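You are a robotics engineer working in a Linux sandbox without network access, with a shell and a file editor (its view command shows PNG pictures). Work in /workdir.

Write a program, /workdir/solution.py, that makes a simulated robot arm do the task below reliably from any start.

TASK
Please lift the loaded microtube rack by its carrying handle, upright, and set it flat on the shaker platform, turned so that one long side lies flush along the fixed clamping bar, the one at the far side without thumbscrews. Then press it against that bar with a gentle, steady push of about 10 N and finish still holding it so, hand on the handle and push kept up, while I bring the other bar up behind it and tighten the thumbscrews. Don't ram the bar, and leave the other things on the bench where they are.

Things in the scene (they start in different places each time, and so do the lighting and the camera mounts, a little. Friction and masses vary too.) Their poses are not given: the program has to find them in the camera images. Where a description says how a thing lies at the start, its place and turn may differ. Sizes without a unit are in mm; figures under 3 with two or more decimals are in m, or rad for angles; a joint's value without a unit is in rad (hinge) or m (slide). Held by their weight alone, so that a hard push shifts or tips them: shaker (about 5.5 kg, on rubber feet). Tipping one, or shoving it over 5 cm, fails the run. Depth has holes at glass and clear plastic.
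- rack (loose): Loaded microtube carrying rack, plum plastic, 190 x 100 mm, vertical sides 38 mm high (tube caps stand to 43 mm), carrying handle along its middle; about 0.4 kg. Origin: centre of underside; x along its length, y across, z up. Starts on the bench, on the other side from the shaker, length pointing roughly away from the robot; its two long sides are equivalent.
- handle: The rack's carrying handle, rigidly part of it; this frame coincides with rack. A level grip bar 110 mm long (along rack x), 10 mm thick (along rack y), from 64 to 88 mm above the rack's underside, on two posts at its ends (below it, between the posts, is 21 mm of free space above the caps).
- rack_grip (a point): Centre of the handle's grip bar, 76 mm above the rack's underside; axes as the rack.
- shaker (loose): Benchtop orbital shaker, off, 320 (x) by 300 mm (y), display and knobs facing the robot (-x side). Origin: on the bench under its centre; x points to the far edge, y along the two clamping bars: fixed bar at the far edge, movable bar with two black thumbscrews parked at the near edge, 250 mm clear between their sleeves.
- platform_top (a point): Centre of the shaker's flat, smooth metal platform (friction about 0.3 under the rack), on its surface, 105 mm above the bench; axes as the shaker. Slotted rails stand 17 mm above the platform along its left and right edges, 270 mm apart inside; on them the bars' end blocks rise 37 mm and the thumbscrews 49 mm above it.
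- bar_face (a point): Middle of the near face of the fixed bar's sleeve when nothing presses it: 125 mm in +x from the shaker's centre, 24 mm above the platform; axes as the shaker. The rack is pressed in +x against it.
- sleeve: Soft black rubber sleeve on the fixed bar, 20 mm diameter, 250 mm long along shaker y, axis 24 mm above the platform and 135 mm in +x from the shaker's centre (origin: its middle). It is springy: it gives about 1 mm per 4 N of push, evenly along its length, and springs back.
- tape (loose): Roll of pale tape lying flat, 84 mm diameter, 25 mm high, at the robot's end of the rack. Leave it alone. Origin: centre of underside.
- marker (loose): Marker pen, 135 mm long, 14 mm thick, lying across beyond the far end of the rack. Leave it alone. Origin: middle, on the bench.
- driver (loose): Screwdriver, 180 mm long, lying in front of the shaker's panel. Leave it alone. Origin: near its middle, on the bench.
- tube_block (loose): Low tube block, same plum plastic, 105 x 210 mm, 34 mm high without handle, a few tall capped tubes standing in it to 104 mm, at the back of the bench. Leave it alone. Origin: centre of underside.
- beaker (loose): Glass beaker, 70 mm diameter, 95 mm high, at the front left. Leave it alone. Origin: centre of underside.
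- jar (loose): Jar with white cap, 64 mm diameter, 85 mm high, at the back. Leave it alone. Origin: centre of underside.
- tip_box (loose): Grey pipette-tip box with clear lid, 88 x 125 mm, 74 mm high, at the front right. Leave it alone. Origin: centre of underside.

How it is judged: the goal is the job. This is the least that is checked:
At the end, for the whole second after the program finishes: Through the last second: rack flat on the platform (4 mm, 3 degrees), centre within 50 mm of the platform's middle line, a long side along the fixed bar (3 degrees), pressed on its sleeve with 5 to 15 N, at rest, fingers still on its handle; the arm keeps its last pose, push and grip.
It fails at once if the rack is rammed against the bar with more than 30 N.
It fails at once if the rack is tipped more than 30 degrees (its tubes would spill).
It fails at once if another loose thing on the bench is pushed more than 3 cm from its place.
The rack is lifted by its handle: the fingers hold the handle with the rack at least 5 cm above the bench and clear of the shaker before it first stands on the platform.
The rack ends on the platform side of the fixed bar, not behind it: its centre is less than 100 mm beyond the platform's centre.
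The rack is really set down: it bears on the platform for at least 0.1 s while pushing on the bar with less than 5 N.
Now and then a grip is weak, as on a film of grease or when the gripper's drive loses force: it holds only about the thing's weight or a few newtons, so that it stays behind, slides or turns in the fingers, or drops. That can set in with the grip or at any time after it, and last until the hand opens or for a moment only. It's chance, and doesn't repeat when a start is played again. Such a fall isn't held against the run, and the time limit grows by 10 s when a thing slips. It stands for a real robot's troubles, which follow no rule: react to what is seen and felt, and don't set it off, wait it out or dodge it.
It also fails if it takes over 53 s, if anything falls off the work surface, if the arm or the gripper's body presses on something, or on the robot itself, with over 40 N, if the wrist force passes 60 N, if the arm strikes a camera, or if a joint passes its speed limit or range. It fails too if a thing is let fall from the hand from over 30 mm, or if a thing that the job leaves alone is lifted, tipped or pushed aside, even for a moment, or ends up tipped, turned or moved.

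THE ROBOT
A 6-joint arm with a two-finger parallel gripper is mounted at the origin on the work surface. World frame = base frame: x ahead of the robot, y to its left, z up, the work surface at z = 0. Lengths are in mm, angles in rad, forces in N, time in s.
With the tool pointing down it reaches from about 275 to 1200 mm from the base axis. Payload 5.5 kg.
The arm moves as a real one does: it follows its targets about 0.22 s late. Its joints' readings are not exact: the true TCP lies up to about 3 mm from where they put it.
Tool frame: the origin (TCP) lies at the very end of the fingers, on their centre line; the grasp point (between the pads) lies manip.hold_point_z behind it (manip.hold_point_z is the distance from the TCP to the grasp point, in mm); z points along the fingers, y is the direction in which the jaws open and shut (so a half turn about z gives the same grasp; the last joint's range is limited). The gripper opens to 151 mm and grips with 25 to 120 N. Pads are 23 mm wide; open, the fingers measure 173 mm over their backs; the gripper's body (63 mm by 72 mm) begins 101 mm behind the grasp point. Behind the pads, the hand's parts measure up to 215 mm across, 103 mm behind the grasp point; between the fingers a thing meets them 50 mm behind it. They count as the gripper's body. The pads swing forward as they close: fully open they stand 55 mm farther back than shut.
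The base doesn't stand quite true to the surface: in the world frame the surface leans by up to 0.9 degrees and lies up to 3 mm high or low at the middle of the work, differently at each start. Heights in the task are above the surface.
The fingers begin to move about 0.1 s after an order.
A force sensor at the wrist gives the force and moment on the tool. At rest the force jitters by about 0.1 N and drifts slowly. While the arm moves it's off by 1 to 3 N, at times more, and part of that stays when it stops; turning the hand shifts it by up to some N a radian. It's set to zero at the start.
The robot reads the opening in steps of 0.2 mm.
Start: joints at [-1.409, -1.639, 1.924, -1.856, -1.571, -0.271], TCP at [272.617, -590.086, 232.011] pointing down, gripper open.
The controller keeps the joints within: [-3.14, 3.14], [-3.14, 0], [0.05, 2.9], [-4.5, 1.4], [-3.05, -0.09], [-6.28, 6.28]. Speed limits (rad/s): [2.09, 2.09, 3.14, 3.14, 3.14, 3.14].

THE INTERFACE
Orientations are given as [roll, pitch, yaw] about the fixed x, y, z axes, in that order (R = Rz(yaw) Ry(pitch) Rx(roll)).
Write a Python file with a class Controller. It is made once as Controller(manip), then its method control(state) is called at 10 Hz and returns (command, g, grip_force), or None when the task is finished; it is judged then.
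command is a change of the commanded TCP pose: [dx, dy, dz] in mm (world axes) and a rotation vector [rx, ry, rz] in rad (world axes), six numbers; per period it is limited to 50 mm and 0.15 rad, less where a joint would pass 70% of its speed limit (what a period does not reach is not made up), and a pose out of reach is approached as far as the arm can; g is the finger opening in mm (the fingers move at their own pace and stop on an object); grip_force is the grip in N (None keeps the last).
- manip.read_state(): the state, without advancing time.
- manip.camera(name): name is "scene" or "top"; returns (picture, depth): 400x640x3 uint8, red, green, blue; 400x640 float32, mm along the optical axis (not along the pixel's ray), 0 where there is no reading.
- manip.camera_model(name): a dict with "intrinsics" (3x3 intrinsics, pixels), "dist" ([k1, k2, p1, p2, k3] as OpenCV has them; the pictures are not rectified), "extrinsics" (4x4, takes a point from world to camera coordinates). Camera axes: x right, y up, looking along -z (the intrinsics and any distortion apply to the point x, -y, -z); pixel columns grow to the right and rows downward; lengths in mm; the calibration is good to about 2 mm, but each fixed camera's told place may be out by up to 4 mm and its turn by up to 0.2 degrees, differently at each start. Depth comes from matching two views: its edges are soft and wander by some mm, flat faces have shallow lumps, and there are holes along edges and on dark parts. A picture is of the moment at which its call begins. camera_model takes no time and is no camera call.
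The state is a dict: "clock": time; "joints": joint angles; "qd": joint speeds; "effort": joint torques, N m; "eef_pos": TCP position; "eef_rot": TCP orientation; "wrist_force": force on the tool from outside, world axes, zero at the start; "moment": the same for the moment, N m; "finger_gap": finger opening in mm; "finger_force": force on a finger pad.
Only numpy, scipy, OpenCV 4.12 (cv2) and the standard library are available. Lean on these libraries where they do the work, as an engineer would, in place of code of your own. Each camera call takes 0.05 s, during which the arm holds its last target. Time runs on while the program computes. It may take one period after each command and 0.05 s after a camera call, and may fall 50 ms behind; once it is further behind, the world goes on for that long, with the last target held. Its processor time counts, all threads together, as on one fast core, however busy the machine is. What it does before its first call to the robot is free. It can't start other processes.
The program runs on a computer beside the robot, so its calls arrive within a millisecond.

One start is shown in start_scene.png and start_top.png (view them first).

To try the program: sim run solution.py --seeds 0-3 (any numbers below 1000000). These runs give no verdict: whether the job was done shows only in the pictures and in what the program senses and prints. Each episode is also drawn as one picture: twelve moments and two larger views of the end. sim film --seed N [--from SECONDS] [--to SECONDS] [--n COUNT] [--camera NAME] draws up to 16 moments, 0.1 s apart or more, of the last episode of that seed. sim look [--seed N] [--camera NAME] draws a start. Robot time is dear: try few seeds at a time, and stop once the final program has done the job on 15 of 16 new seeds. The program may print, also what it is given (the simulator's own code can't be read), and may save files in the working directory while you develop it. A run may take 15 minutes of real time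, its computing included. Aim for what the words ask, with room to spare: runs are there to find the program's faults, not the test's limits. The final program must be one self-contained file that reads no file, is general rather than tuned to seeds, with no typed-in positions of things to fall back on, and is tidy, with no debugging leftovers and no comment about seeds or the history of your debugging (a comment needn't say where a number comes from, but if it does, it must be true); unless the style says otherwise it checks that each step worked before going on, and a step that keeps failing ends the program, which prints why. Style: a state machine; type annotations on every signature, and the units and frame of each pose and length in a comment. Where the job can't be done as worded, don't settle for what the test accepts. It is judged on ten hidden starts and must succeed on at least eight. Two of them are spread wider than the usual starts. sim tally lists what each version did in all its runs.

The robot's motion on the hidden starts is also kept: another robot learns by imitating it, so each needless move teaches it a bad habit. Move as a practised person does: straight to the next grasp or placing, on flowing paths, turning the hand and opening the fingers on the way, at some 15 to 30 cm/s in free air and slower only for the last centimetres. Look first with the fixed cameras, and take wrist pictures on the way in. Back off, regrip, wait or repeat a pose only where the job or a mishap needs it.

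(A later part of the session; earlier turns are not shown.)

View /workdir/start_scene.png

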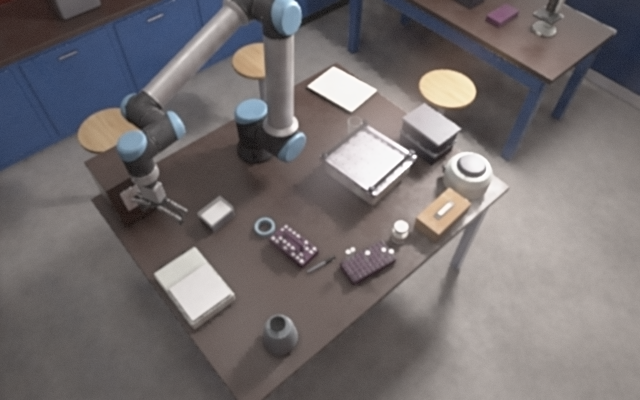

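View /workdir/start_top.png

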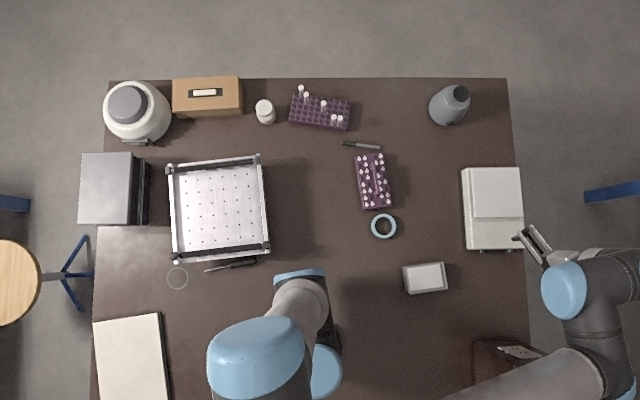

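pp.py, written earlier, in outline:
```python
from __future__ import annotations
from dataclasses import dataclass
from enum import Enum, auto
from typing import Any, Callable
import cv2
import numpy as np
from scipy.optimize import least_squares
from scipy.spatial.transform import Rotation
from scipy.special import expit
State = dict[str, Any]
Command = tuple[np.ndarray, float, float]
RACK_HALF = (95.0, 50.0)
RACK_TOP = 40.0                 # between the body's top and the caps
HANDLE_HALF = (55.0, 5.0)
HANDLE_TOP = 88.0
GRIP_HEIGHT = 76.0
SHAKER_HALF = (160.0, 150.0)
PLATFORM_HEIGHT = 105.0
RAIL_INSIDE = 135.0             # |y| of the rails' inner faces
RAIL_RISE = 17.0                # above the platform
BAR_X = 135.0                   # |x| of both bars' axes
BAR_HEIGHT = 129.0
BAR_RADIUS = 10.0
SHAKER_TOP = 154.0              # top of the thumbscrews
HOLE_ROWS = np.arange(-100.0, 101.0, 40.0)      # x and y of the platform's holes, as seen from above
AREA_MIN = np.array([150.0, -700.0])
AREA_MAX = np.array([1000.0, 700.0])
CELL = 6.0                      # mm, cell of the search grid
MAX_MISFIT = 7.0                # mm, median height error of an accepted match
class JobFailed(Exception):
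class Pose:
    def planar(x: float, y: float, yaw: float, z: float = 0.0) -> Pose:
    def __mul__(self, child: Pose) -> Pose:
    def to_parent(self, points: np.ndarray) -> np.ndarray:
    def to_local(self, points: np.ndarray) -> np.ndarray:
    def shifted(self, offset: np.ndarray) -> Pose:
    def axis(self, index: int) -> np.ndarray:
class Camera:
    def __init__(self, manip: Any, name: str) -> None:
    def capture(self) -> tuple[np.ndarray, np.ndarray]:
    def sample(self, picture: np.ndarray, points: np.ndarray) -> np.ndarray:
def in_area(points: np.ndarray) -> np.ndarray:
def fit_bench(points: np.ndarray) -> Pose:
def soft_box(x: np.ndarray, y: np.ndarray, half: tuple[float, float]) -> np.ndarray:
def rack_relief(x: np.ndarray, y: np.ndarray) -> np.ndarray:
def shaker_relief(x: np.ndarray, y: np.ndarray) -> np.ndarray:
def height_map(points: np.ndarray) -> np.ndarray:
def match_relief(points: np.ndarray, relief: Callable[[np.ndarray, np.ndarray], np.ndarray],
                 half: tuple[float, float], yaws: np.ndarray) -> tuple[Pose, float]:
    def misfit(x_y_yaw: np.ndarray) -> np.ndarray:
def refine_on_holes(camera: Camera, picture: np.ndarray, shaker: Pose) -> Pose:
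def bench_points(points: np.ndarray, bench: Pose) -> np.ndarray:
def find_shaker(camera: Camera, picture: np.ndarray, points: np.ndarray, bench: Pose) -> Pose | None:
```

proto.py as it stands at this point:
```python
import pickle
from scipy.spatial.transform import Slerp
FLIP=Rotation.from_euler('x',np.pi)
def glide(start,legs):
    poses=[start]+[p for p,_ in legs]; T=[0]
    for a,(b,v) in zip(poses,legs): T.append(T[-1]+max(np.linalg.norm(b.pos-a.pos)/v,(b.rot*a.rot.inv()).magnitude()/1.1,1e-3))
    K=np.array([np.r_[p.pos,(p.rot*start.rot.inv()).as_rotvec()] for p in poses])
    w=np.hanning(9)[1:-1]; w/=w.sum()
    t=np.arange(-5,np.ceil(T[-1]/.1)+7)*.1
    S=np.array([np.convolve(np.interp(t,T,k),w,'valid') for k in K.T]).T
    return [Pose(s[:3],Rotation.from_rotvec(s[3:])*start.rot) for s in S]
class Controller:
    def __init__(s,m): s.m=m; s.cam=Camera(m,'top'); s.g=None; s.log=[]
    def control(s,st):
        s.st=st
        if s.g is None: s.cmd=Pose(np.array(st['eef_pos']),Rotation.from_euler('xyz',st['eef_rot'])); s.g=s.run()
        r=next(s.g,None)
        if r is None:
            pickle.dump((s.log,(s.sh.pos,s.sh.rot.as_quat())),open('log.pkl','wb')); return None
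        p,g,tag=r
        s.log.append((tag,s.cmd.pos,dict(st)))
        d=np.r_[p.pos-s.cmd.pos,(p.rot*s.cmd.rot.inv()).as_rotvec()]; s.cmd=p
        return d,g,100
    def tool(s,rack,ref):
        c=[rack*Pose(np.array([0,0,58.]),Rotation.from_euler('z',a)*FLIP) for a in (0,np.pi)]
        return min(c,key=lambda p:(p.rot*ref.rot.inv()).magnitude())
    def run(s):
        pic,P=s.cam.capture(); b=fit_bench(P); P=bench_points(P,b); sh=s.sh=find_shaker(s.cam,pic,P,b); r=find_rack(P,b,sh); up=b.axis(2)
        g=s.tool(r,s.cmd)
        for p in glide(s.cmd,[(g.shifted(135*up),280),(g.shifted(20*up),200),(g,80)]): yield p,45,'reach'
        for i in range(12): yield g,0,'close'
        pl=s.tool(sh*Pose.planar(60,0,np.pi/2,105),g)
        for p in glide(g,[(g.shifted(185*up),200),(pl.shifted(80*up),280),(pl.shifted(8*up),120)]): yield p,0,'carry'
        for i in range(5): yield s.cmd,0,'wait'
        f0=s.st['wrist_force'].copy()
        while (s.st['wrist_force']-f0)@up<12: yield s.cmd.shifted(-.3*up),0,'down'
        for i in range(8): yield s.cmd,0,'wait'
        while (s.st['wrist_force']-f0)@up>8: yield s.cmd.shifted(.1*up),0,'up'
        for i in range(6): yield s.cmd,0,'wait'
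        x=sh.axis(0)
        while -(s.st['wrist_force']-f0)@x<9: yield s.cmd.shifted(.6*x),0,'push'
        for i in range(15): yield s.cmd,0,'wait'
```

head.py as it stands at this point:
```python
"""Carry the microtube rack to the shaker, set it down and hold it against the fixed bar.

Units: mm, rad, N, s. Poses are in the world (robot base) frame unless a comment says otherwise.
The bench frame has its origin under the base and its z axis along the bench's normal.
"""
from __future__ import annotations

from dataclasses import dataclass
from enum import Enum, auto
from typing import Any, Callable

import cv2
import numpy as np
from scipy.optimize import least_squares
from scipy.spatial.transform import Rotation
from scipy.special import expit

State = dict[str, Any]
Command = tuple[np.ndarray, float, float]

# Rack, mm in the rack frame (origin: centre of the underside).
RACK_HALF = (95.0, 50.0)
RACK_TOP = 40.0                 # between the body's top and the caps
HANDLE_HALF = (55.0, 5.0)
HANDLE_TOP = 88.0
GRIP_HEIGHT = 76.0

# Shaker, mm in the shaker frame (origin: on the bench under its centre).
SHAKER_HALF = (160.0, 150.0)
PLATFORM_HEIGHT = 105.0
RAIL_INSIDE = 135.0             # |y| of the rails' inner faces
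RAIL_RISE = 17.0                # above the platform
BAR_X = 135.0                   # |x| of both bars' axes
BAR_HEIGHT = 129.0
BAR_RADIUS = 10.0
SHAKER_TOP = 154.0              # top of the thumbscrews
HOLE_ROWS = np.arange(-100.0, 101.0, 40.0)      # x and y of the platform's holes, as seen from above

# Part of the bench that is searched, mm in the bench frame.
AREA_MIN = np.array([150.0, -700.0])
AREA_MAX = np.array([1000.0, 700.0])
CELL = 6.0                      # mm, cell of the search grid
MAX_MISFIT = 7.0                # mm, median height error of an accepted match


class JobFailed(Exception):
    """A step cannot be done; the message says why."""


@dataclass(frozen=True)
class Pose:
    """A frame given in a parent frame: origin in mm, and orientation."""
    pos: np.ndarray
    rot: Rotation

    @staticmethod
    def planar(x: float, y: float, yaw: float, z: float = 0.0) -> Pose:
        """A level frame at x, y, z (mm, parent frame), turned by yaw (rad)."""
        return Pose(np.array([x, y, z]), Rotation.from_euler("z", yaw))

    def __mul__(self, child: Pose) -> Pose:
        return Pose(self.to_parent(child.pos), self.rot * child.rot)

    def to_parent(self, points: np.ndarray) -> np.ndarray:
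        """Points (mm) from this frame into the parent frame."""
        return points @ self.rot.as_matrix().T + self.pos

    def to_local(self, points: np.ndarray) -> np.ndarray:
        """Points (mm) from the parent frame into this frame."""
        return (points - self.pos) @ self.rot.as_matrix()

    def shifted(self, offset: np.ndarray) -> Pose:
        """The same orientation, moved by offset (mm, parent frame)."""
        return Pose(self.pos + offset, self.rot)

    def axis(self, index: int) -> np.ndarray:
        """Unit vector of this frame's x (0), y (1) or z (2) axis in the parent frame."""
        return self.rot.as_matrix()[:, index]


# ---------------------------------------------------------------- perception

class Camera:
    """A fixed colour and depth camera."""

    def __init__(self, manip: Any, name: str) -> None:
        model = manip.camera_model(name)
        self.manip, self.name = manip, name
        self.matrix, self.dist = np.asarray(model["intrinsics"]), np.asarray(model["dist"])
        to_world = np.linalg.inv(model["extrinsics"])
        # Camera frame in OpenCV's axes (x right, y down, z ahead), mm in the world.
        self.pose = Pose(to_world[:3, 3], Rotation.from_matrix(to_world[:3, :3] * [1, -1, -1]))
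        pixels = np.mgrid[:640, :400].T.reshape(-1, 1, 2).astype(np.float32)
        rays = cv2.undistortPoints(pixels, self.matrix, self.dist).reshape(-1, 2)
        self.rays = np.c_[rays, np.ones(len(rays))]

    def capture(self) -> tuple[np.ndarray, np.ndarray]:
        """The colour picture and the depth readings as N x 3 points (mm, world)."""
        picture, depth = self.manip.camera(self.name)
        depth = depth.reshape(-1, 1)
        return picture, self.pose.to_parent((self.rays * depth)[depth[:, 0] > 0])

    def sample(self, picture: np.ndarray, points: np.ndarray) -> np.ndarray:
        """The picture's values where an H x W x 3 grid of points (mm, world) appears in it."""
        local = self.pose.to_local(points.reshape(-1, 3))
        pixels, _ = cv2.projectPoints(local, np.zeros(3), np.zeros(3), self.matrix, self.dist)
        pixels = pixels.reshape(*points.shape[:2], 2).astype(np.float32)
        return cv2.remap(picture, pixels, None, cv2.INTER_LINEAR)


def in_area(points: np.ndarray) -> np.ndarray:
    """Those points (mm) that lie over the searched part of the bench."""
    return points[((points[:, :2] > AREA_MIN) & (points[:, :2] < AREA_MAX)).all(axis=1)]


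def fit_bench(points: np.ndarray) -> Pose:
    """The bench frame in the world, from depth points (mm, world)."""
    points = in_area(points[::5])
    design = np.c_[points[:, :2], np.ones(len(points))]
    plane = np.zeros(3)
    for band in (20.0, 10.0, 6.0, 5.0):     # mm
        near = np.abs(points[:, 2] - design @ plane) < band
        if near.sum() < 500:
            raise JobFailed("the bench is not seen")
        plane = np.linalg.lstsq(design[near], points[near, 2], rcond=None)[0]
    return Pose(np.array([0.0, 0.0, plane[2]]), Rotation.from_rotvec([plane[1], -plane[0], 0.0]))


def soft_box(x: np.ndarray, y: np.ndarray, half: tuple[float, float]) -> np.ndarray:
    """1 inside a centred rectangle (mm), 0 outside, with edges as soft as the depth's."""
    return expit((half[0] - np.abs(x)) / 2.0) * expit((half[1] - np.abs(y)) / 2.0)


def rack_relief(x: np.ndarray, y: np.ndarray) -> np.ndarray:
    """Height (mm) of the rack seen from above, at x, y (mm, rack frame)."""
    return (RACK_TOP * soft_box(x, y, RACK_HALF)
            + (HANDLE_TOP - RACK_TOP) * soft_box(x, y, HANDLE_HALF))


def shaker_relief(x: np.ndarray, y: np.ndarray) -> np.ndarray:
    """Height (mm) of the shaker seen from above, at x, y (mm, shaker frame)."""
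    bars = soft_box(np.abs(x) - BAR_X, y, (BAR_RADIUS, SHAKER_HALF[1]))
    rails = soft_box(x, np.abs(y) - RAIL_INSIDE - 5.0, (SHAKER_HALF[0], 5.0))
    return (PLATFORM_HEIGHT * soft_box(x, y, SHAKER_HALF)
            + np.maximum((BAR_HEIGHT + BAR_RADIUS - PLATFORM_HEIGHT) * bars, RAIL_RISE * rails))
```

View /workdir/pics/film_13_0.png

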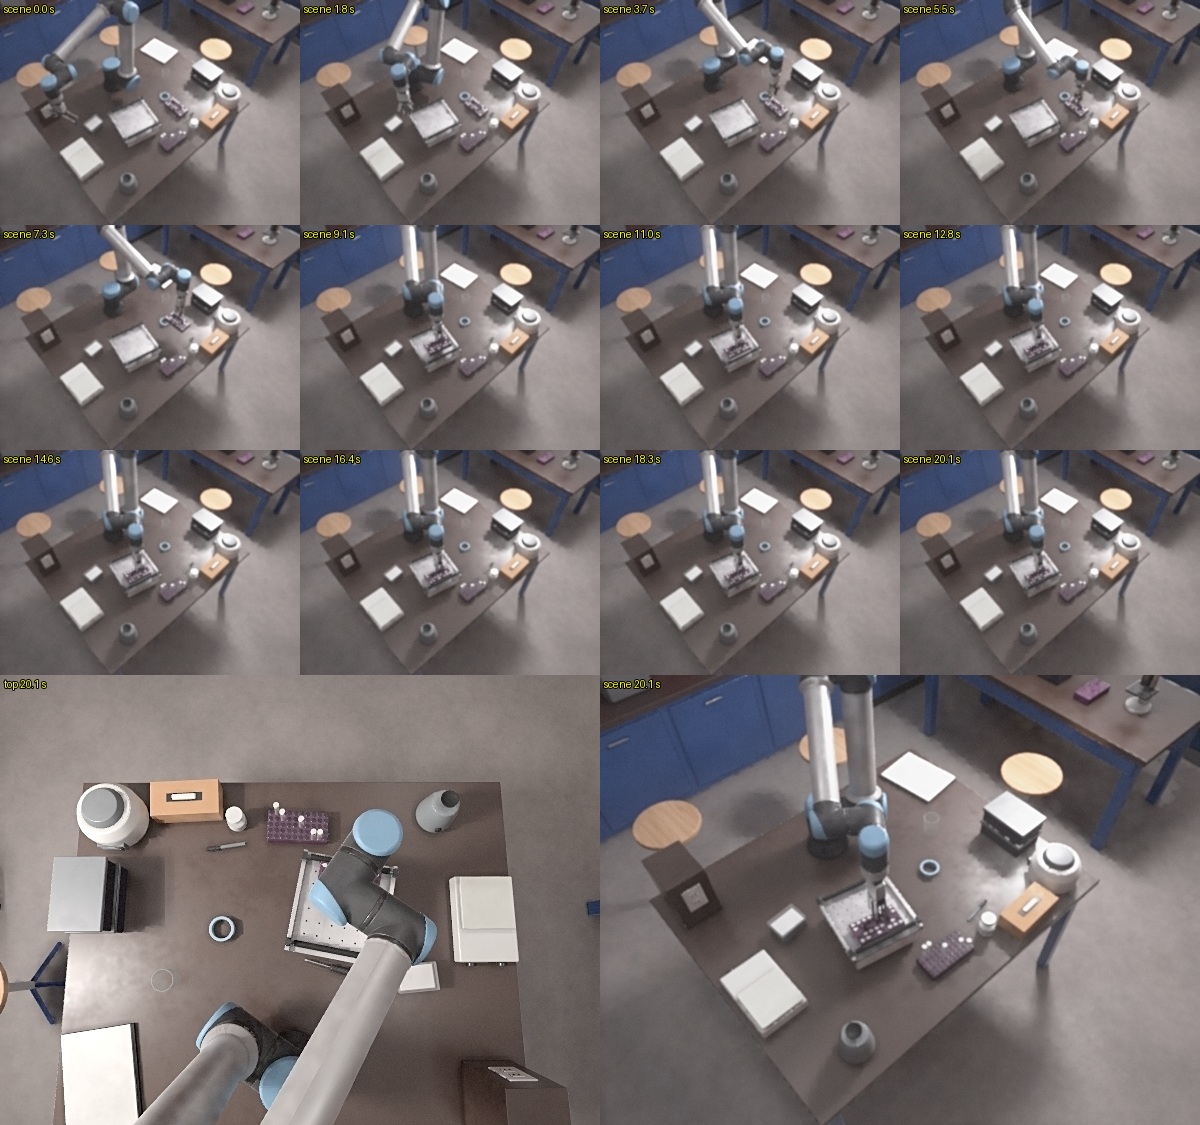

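```bash
cd /workdir; python3 - <<'E'
s=open('proto.py').read()
s=s[:s.index("        for i in range(12): yield g,0,'close'")]
s=s.replace("return d,g,100","return d,g,s.F").replace("s.log=[]","s.log=[]; s.F=60")
s+='''
        for h,F in [(0,25),(0,60),(0,120),(6,60),(12,60),(18,60),(24,60),(27,60),(45,60)]:
            s.F=F
            for i in range(6): yield g.shifted(h*up),25,'o'
            for i in range(6): yield g.shifted(h*up),0,'c'
            print(h,F,s.st['finger_gap'],s.st['finger_force'],s.st['wrist_force'].round(1))
        s.F=25
        for i in range(10): yield g.shifted(15*up),25,'o'
        for i in range(6): yield g.shifted(15*up),0,'c'
        for i in range(30):
            if s.st['wrist_force'][2]>45: break
            yield s.cmd.shifted(-.3*up),0,'d'
            print(round(s.st['wrist_force'][2],1),end=' ')
'''
open('p2.py','w').write(open('pp.py').read()+s)
E
sim run p2.py --seeds 1-1
```

```text
seed 1: ran (18.67 s, 0.22 s of it while the program computed)
  peaks (forces smoothed over 0.04 s; joint_speed as a share of its limit): {'wrist_N': 54.13, 'joint_speed': 0.24}
  printed:
    0 25 8.64 26.977508068084717 [-0.2  0.6  4.7]
    0 60 6.336 61.590250155022375 [-0.8  0.5  7.5]
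    0 120 4.800000000000001 103.4282036626874 [-1.1  0.8 10.5]
    6 60 5.376 62.78601304633412 [-0.9  1.4  8.5]
    12 60 4.4159999999999995 61.97330145436921 [-0.7  1.2  9.1]
    18 60 4.224 57.17380408896133 [-0.7  1.3  8.7]
    24 60 0.0 3.3724045672897773 [-0.2  1.1  6.7]
    27 60 0.0 0.0 [0.2 0.7 0.2]
    45 60 0.0 0.0 [ 0.1  0.6 -0.1]
    4.8 8.6 12.2 15.8 19.6 23.4 27.1 31.2 34.7 38.7 42.3 46.0 
seed 1 drawn, picture: /workdir/pics/film_14_1.png
1 run
```

```bash
cd /workdir; cat > ctl.py <<'E'


# ---------------------------------------------------------------- motion

def glide(start: Pose, legs: list[tuple[Pose, float]]) -> list[Pose]:
    """One TCP pose (world) per period along legs of (end pose, mm/s), with the corners rounded."""
    poses = [start] + [pose for pose, _ in legs]
    durations = [max(np.linalg.norm(end.pos - begin.pos) / speed,
                     (end.rot * begin.rot.inv()).magnitude() / TURN_SPEED, 1e-3)
                 for begin, (end, speed) in zip(poses, legs)]
    knot_times = np.cumsum([0.0] + durations)
    knots = np.array([np.r_[pose.pos, (pose.rot * start.rot.inv()).as_rotvec()] for pose in poses])
    window = np.hanning(BLEND_PERIODS + 2)[1:-1]
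    times = PERIOD * np.arange(2 - BLEND_PERIODS, np.ceil(knot_times[-1] / PERIOD) + BLEND_PERIODS)
    samples = np.column_stack([np.convolve(np.interp(times, knot_times, values), window / window.sum(), "valid")
                               for values in knots.T])
    return [Pose(sample[:3], Rotation.from_rotvec(sample[3:]) * start.rot) for sample in samples]


def passes_over(shaker: Pose, begin: Pose, end: Pose) -> bool:
    """Whether the hand comes over the shaker on the straight way between two poses (all world)."""
    way = shaker.to_local(np.linspace(begin.pos, end.pos, 40))
    return bool((np.abs(way[:, :2]) < np.array(SHAKER_HALF) + HAND_RADIUS).all(axis=1).any())


# ---------------------------------------------------------------- state machine

class Step(Enum):
    LOOK = auto()       # find the shaker and the rack
    REACH = auto()      # bring the open fingers round the handle
    GRASP = auto()      # close on it
    CARRY = auto()      # lift the rack and take it over the platform
    SET_DOWN = auto()   # lower it by feel until it bears
    PRESS = auto()      # slide it to the bar and keep up the push
    REGRIP = auto()     # after a slip: let the standing rack go and take the handle anew
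    WITHDRAW = auto()   # after a drop or a miss: clear the camera's view
    DONE = auto()


Activity = Generator[None, None, Step]      # yields once a period, returns the next step


class Controller:
    """Runs the steps. Each sets self.target (TCP pose, world) and self.opening (mm) as it goes."""

    def __init__(self, manip: Any) -> None:
        self.camera = Camera(manip, "top")
        self.tcp_height = GRIP_HEIGHT - manip.hold_point_z      # mm above the held rack's underside
        self.steps: dict[Step, Callable[[], Activity]] = {
            Step.LOOK: self.look, Step.REACH: self.reach, Step.GRASP: self.grasp,
            Step.CARRY: self.carry, Step.SET_DOWN: self.set_down, Step.PRESS: self.press,
            Step.REGRIP: self.regrip, Step.WITHDRAW: self.withdraw}
        self.activity = self.look()
        self.state: State = manip.read_state()
        self.home = self.target = self.tcp      # TCP poses, world
        self.opening = float(self.state["finger_gap"])
        self.bench: Pose | None = None          # world
        self.shaker: Pose | None = None         # world
        self.rack: Pose | None = None           # world: where it stands or is about to
        self.placed = False                     # whether self.rack is its place before the bar
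        self.firm_gap = 0.0                     # mm, finger gap just after the grasp
        self.slipped = False                    # whether the present grasp has given way
        self.tare = np.zeros(3)                 # N, world: wrist force with the rack hanging free
        self.mishaps = 0

    def control(self, state: State) -> Command | None:
        self.state = state
        before = self.target
        while True:
            try:
                next(self.activity)
                break
            except StopIteration as finished:
                if finished.value is Step.DONE:
                    return None
                self.activity = self.steps[finished.value]()
            except JobFailed as failure:
                print(f"Giving up: {failure}.")
                return None
        turn = (self.target.rot * before.rot.inv()).as_rotvec()
        return np.r_[self.target.pos - before.pos, turn], self.opening, GRIP_FORCE

    # What is sensed

    @property
    def tcp(self) -> Pose:
        """The measured TCP pose, world."""
        return Pose(np.array(self.state["eef_pos"]), Rotation.from_euler("xyz", self.state["eef_rot"]))

    @property
    def force(self) -> np.ndarray:
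        """The wrist force, N, world."""
        return np.array(self.state["wrist_force"])

    @property
    def up(self) -> np.ndarray:
        """The bench's unit normal, world."""
        return self.bench.axis(2)

    @property
    def bearing(self) -> float:
        """Force (N) with which the held rack bears on what is under it."""
        return float((self.force - self.tare) @ self.up)

    @property
    def lift(self) -> float:
        """Height (mm) of the hand above where it holds the rack standing at self.rack."""
        return float(self.rack.to_local(self.tcp.pos)[2] - self.tcp_height)

    def handle_lost(self) -> bool:
        return self.state["finger_gap"] < EMPTY_GAP

    def grip_gave_way(self) -> bool:
        """The pads flex, so the gap narrows as the handle slides towards their tips."""
        self.slipped |= bool(abs(self.state["finger_gap"] - self.firm_gap) > SLIP_GAP
                             or self.state["finger_force"] < FIRM_FORCE)
        return self.slipped

    # Helpers

    def grasp_pose(self, rack: Pose) -> Pose:
        """TCP pose (world) that holds a rack (world): of the two, the one that needs less turn."""
        choices = [rack * Pose(np.array([0.0, 0.0, self.tcp_height]), Rotation.from_euler("xz", [np.pi, yaw]))
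                   for yaw in (0.0, np.pi)]
        return min(choices, key=lambda pose: (pose.rot * self.target.rot.inv()).magnitude())

    def raised(self, pose: Pose, height: float) -> Pose:
        """The pose (world) moved along the bench's normal to a height (mm) above the bench."""
        return pose.shifted((height - self.bench.to_local(pose.pos)[2]) * self.up)

    def mishap(self, what: str, remedy: Step) -> Step:
        """Report a mishap and go on to its remedy, unless there have been too many."""
        self.mishaps += 1
        if self.mishaps > MAX_MISHAPS:
            raise JobFailed(f"{what}, after {MAX_MISHAPS} earlier mishaps")
        print(f"{self.state['clock']:.1f} s: {what}; next: {remedy.name}.")
        return remedy

    def open_fingers(self) -> Generator[None, None, None]:
        self.opening = OPENING
        for _ in range(15):
            if self.state["finger_gap"] > OPENING - 15.0:
                return
            yield
        raise JobFailed("the fingers do not open")

    def descend_on_handle(self, legs: list[tuple[Pose, float]]) -> Activity:
        """Follow legs of (TCP pose in the world, mm/s) that end with the fingers round the handle."""
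        resting = self.force
        for self.target in glide(self.target, legs):
            if np.linalg.norm(self.force - resting) > BUMP_FORCE:
                self.target = self.tcp
                return self.mishap("the fingers met something", Step.WITHDRAW)
            yield
        for _ in range(10):
            if np.linalg.norm(self.tcp.pos - self.target.pos) < 4.0:
                return Step.GRASP
            yield
        raise JobFailed("the arm cannot reach the handle")

    # Steps

    def look(self) -> Activity:
        for _ in range(3):
            picture, points = self.camera.capture()
            self.bench = self.bench or fit_bench(points)
            points = bench_points(points, self.bench)
            self.shaker = find_shaker(self.camera, picture, points, self.bench) or self.shaker
            rack = self.shaker and find_rack(points, self.bench, self.shaker)
            if rack:
                self.rack, self.placed = rack, False
                return Step.REACH
            if np.linalg.norm(self.target.pos - self.home.pos) > 1.0:   # the arm may hide it
                for self.target in glide(self.target, [(self.home, TRAVEL_SPEED)]):
                    yield
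            yield
        raise JobFailed("no upright rack is seen" if self.shaker else "the shaker is not seen")

    def reach(self) -> Activity:
        self.opening = OPENING
        grasp = self.grasp_pose(self.rack)
        hover = grasp.shifted(HOVER * self.up)
        if passes_over(self.shaker, self.target, grasp) and not is_over(self.shaker, self.rack):
            hover = self.raised(grasp, CARRY_HEIGHT)
        return (yield from self.descend_on_handle(
            [(hover, TRAVEL_SPEED), (grasp.shifted(20.0 * self.up), LIFT_SPEED), (grasp, NEAR_SPEED)]))

    def grasp(self) -> Activity:
        self.opening = 0.0
        for _ in range(12):
            gap = self.state["finger_gap"]
            yield
            if self.handle_lost():
                return self.mishap("the fingers closed on nothing", Step.WITHDRAW)
            if self.state["finger_force"] > FIRM_FORCE and abs(self.state["finger_gap"] - gap) < 0.3:
                if gap > 2 * HANDLE_HALF[1] + 3.0:
                    return self.mishap("the fingers closed on something else", Step.WITHDRAW)
                self.firm_gap, self.slipped = self.state["finger_gap"], False
                return Step.PRESS if self.placed else Step.CARRY
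        return self.mishap("the grip is weak", Step.REGRIP)

    def carry(self) -> Activity:
        place = self.shaker * Pose.planar(BAR_X - BAR_RADIUS - RACK_HALF[1] - BAR_GAP, 0.0, np.pi / 2,
                                          PLATFORM_HEIGHT)
        start, end = self.target, self.grasp_pose(place)
        path = glide(start, [(self.raised(start, CARRY_HEIGHT + self.tcp_height), LIFT_SPEED),
                             (self.raised(end, CARRY_HEIGHT + self.tcp_height), TRAVEL_SPEED),
                             (end.shifted(FEEL_HEIGHT * self.up), LOWER_SPEED)])
        forces = []
        for pose in path:
            forces.append(self.force)
            self.tare = np.median(forces[-7:], axis=0)
            over_start = np.linalg.norm(self.rack.to_local(self.target.pos)[:2]) < 15.0
            if self.handle_lost():
                if over_start and self.lift < HOVER:
                    return self.mishap("the rack stayed behind", Step.REGRIP)
                return self.mishap("the rack was dropped", Step.WITHDRAW)
            if self.grip_gave_way() and over_start:
                return Step.SET_DOWN
            if np.linalg.norm(self.force) > CRASH_FORCE:
                self.target = self.tcp
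                yield
                raise JobFailed("the rack met something on its way")
            if self.slipped and np.linalg.norm(pose.pos - end.pos) < MAX_SAG + FEEL_HEIGHT:
                break
            self.target = pose
            yield
        self.rack, self.placed = place, True
        return Step.SET_DOWN

    def set_down(self) -> Activity:
        seat = self.grasp_pose(self.rack)
        if self.slipped:    # it may hang low, so feel for the surface from higher up
            height = min(self.lift, MAX_SAG + FEEL_HEIGHT)
            for self.target in glide(self.target, [(seat.shifted(height * self.up), LOWER_SPEED)]):
                yield
        forces = [self.tare] * 3
        while self.bearing < TOUCH_FORCE and not self.handle_lost():
            if self.lift < -FEEL_HEIGHT:
                if self.slipped:
                    break
                raise JobFailed("no surface is felt under the rack")
            forces.append(self.force)
            self.tare = np.median(forces[-7:], axis=0)
            self.target = self.target.shifted(-FEEL_SPEED * PERIOD * self.up)
            yield
        if self.handle_lost():
            if self.lift < HOVER:
                return self.mishap("the rack slid out just above its place", Step.REGRIP)
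            return self.mishap("the rack was dropped", Step.WITHDRAW)
        self.target = self.raised(self.target, self.bench.to_local(self.tcp.pos)[2])
        for _ in range(3):
            yield
        if self.grip_gave_way() or self.lift > SEAT_TOLERANCE:
            return self.mishap("the rack moved in the fingers", Step.REGRIP)
        return Step.PRESS

    def press(self) -> Activity:
        """Integral force control: on the bar's share of the push, and on a light bearing load."""
        ahead = self.shaker.axis(0)
        stood, steady = 0, 0                # periods
        for _ in range(int(PRESS_TIME / PERIOD)):
            push = float((self.tare - self.force) @ ahead) - PLATFORM_FRICTION * max(self.bearing, 0.0)
            gap = BAR_X - BAR_RADIUS - RACK_HALF[1] - self.shaker.to_local(self.tcp.pos)[0]
            if self.handle_lost():
                return self.mishap("the handle was lost while pressing", Step.WITHDRAW)
            if self.grip_gave_way():
                advance = (self.tcp.pos - self.rack.pos) @ ahead - max(push, 0.0) / SLEEVE_STIFFNESS
                self.rack = self.rack.shifted(advance * ahead)
                return self.mishap("the grip gave way while pressing", Step.REGRIP)
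            if gap < -BAR_GAP - 5.0:
                raise JobFailed("the bar is not felt where it was seen")
            stood += self.bearing > TOUCH_FORCE
            on_target = abs(push - PUSH_FORCE) < 0.7 and abs(self.bearing - BEARING_FORCE) < 2.0
            steady = steady + 1 if on_target else 0
            if steady * PERIOD >= STEADY_TIME:
                if gap > BAR_GAP - 2.0:
                    raise JobFailed("the rack is blocked short of the bar")
                print(f"Holding the rack against the bar with {push:.1f} N.")
                return Step.DONE
            forward = PUSH_GAIN * (PUSH_FORCE - push) if stood else 0.0
            upward = BEARING_GAIN * (self.bearing - BEARING_FORCE)
            self.target = self.target.shifted(forward * ahead + upward * self.up)
            yield
        raise JobFailed("the push does not settle")

    def regrip(self) -> Activity:
        yield from self.open_fingers()
        return (yield from self.descend_on_handle([(self.grasp_pose(self.rack), NEAR_SPEED)]))

    def withdraw(self) -> Activity:
        yield from self.open_fingers()
        above = self.raised(self.target, CARRY_HEIGHT + self.tcp_height)
        azimuth = min(np.arctan2(above.pos[1], above.pos[0]), 0.0) - ASIDE_TURN
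        aside = Pose(np.r_[ASIDE_RADIUS * np.cos(azimuth), ASIDE_RADIUS * np.sin(azimuth), above.pos[2]], above.rot)
        for self.target in glide(self.target, [(above, LIFT_SPEED), (aside, TRAVEL_SPEED)]):
            yield
        return Step.LOOK
E
python3 - <<'E'
s=open('/workdir/head.py').read()
s=s.replace("Any, Callable","Any, Callable, Generator")
s=s.replace('''accepted match
''','''accepted match

# Motion.
PERIOD = 0.1                    # s
BLEND_PERIODS = 7               # a change of velocity is spread over this many periods
TRAVEL_SPEED = 270.0            # mm/s
LIFT_SPEED = 190.0              # mm/s
LOWER_SPEED = 120.0             # mm/s
NEAR_SPEED = 80.0               # mm/s
FEEL_SPEED = 7.0                # mm/s, while feeling for the surface
TURN_SPEED = 1.0                # rad/s
HOVER = 90.0                    # mm above the grasp, where the hand turns down to it
HAND_RADIUS = 60.0              # mm, kept clear round the fingers
CARRY_HEIGHT = SHAKER_TOP + 38.0    # mm above the bench, of the lowest thing that travels
FEEL_HEIGHT = 10.0              # mm above the surface, where feeling for it begins
MAX_SAG = 22.0                  # mm that the rack can slide down and still be held
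BAR_GAP = 15.0                  # mm between rack and sleeve when it is set down
SEAT_TOLERANCE = 6.5            # mm; a touch-down higher than this means it hangs low or askew
ASIDE_TURN = 0.6                # rad about the base, to get the arm out of the picture
ASIDE_RADIUS = 480.0            # mm from the base axis

# Grip.
OPENING = 45.0                  # mm
GRIP_FORCE = 80.0               # N
FIRM_FORCE = 0.6 * GRIP_FORCE   # N on a pad, at least, in a sound grip
EMPTY_GAP = 1.5                 # mm; below this nothing is between the pads
SLIP_GAP = 0.7                  # mm, change of the gap that tells of a slip

# Contact.
TOUCH_FORCE = 2.5               # N, tells that the rack has touched down
BEARING_FORCE = 5.0             # N on the platform while pressing: a little over the rack's weight
PUSH_FORCE = 10.0               # N on the bar
BUMP_FORCE = 15.0               # N, stops the empty hand
CRASH_FORCE = 30.0              # N, stops the carry
PLATFORM_FRICTION = 0.3
SLEEVE_STIFFNESS = 4.0          # N/mm
PUSH_GAIN = 0.08                # mm per N and period
BEARING_GAIN = 0.015            # mm per N and period
STEADY_TIME = 0.6               # s that the push must stay on target
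PRESS_TIME = 10.0               # s allowed for getting it there
MAX_MISHAPS = 4
''')
open('/workdir/head.py','w').write(s)
E
cat > logw.py <<'E'

import pickle, os, time
_C=Controller
class Controller(_C):
    def __init__(s,m):
        super().__init__(m); s.log=[]; s.fn=f'logs/{time.time():.3f}.pkl'
    def control(s,st):
        t=s.target.pos
        r=s.hook(st)
        s.log.append((s.activity.__name__,t,dict(st),s.tare))
        if r is None or len(s.log)%20==0:
            pickle.dump((s.log,(s.shaker.pos,s.shaker.rot.as_quat())),open(s.fn,'wb'))
        if r is None:
            R=s.shaker.rot.as_matrix(); l=s.shaker.to_local(s.tcp.pos)
            print(s.fn,'tcp',l.round(1),'F',((s.force-s.tare)@R).round(1),'M',(st['moment']@R).round(2),'gap',st['finger_gap'],s.firm_gap)
        return r
    def hook(s,st): return super().control(st)
E
cat > pl.py <<'E'
import pickle,numpy as np,sys
from pp import *
log,sh=pickle.load(open(sys.argv[1],'rb'))
sh=Pose(sh[0],Rotation.from_quat(sh[1]))
a,b=float(sys.argv[2]),float(sys.argv[3])
np.set_printoptions(precision=2,suppress=True,linewidth=200,floatmode='fixed')
R=sh.rot.as_matrix()
for tag,c,st,tare in log:
  if a<=st['clock']<=b: print(f"{st['clock']:.1f}",tag,sh.to_local(st['eef_pos']).round(1),st['wrist_force']@R,st['moment']@R,round(st['finger_gap'],1),round(st['finger_force'],1))
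E
cat > mk.sh <<'E'
cat head.py percep.py ctl.py > solution.py; cat solution.py logw.py > dev.py
E
mkdir -p logs; sh mk.sh; sim run dev.py --seeds 0-7
```

```text
seed 0: ran (16.26 s, 0.21 s of it while the program computed)
  peaks (forces smoothed over 0.04 s; joint_speed as a share of its limit): {'wrist_N': 15.84, 'joint_speed': 0.45}
  printed:
    Holding the rack against the bar with 9.8 N.
    logs/1799220581.834.pkl tcp [ 76.6   0.2 166.3] F [-11.7   0.7   6.4] M [ 0.26  4.7  -0.16] gap 6.336 6.528
seed 1: ran (16.27 s, 0.23 s of it while the program computed)
  peaks (forces smoothed over 0.04 s; joint_speed as a share of its limit): {'wrist_N': 19.16, 'joint_speed': 0.42}
  printed:
    Holding the rack against the bar with 9.7 N.
    logs/1799220581.814.pkl tcp [ 83.5   0.3 164.6] F [-11.6   2.4   6.2] M [ 0.84  4.79 -0.35] gap 4.992 4.992
seed 2: ran (17.67 s, 0.22 s of it while the program computed)
  peaks (forces smoothed over 0.04 s; joint_speed as a share of its limit): {'wrist_N': 17.48, 'joint_speed': 0.3}
  printed:
    Holding the rack against the bar with 9.7 N.
    logs/1799220581.706.pkl tcp [ 76.3   0.2 165.7] F [-11.6   1.4   6.2] M [ 0.31  4.74 -0.23] gap 4.992 4.992
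seed 3: ran (20.08 s, 0.23 s of it while the program computed)
  peaks (forces smoothed over 0.04 s; joint_speed as a share of its limit): {'wrist_N': 16.86, 'joint_speed': 0.25}
  printed:
    6.7 s: the rack moved in the fingers; next: REGRIP.
    Holding the rack against the bar with 9.7 N.
    logs/1799220581.741.pkl tcp [ 79.1   0.3 165.7] F [-11.6   3.1   6.4] M [ 1.29  4.85 -0.33] gap 6.144 6.144
seed 4: ran (17.24 s, 0.19 s of it while the program computed)
  peaks (forces smoothed over 0.04 s; joint_speed as a share of its limit): {'wrist_N': 16.33, 'joint_speed': 0.32}
  printed:
    Holding the rack against the bar with 9.8 N.
    logs/1799220594.968.pkl tcp [ 83.6   0.2 164.5] F [-11.6   0.7   6.2] M [ 0.36  4.68 -0.22] gap 6.144 6.336
seed 5: ran (15.36 s, 0.21 s of it while the program computed)
  peaks (forces smoothed over 0.04 s; joint_speed as a share of its limit): {'wrist_N': 15.43, 'joint_speed': 0.41}
  printed:
    Holding the rack against the bar with 9.7 N.
    logs/1799220597.469.pkl tcp [8.070e+01 1.000e-01 1.652e+02] F [-11.6   0.5   6.2] M [ 0.15  4.67 -0.16] gap 5.568 5.760000000000001
seed 6: ran (16.86 s, 0.21 s of it while the program computed)
  peaks (forces smoothed over 0.04 s; joint_speed as a share of its limit): {'wrist_N': 16.18, 'joint_speed': 0.47}
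  printed:
    Holding the rack against the bar with 9.9 N.
    logs/1799220598.583.pkl tcp [ 81.3   0.4 164. ] F [-11.7   1.9   6.3] M [ 1.    4.73 -0.31] gap 6.720000000000001 6.720000000000001
seed 7: ran (19.67 s, 0.22 s of it while the program computed)
  peaks (forces smoothed over 0.04 s; joint_speed as a share of its limit): {'wrist_N': 16.49, 'joint_speed': 0.39}
  printed:
    7.0 s: the rack moved in the fingers; next: REGRIP.
    Holding the rack against the bar with 9.7 N.
    logs/1799220604.667.pkl tcp [ 81.6   0.4 165. ] F [-11.7   3.2   6.6] M [ 1.4   4.77 -0.37] gap 6.144 6.144
seed 0 drawn, picture: /workdir/pics/film_22_0.png
seed 1 drawn, picture: /workdir/pics/film_22_1.png
seed 2 drawn, picture: /workdir/pics/film_22_2.png
seed 3 drawn, picture: /workdir/pics/film_22_3.png
seed 4 drawn, picture: /workdir/pics/film_22_4.png
seed 5 drawn, picture: /workdir/pics/film_22_5.png
seed 6 drawn, picture: /workdir/pics/film_22_6.png
seed 7 drawn, picture: /workdir/pics/film_22_7.png
8 run
```

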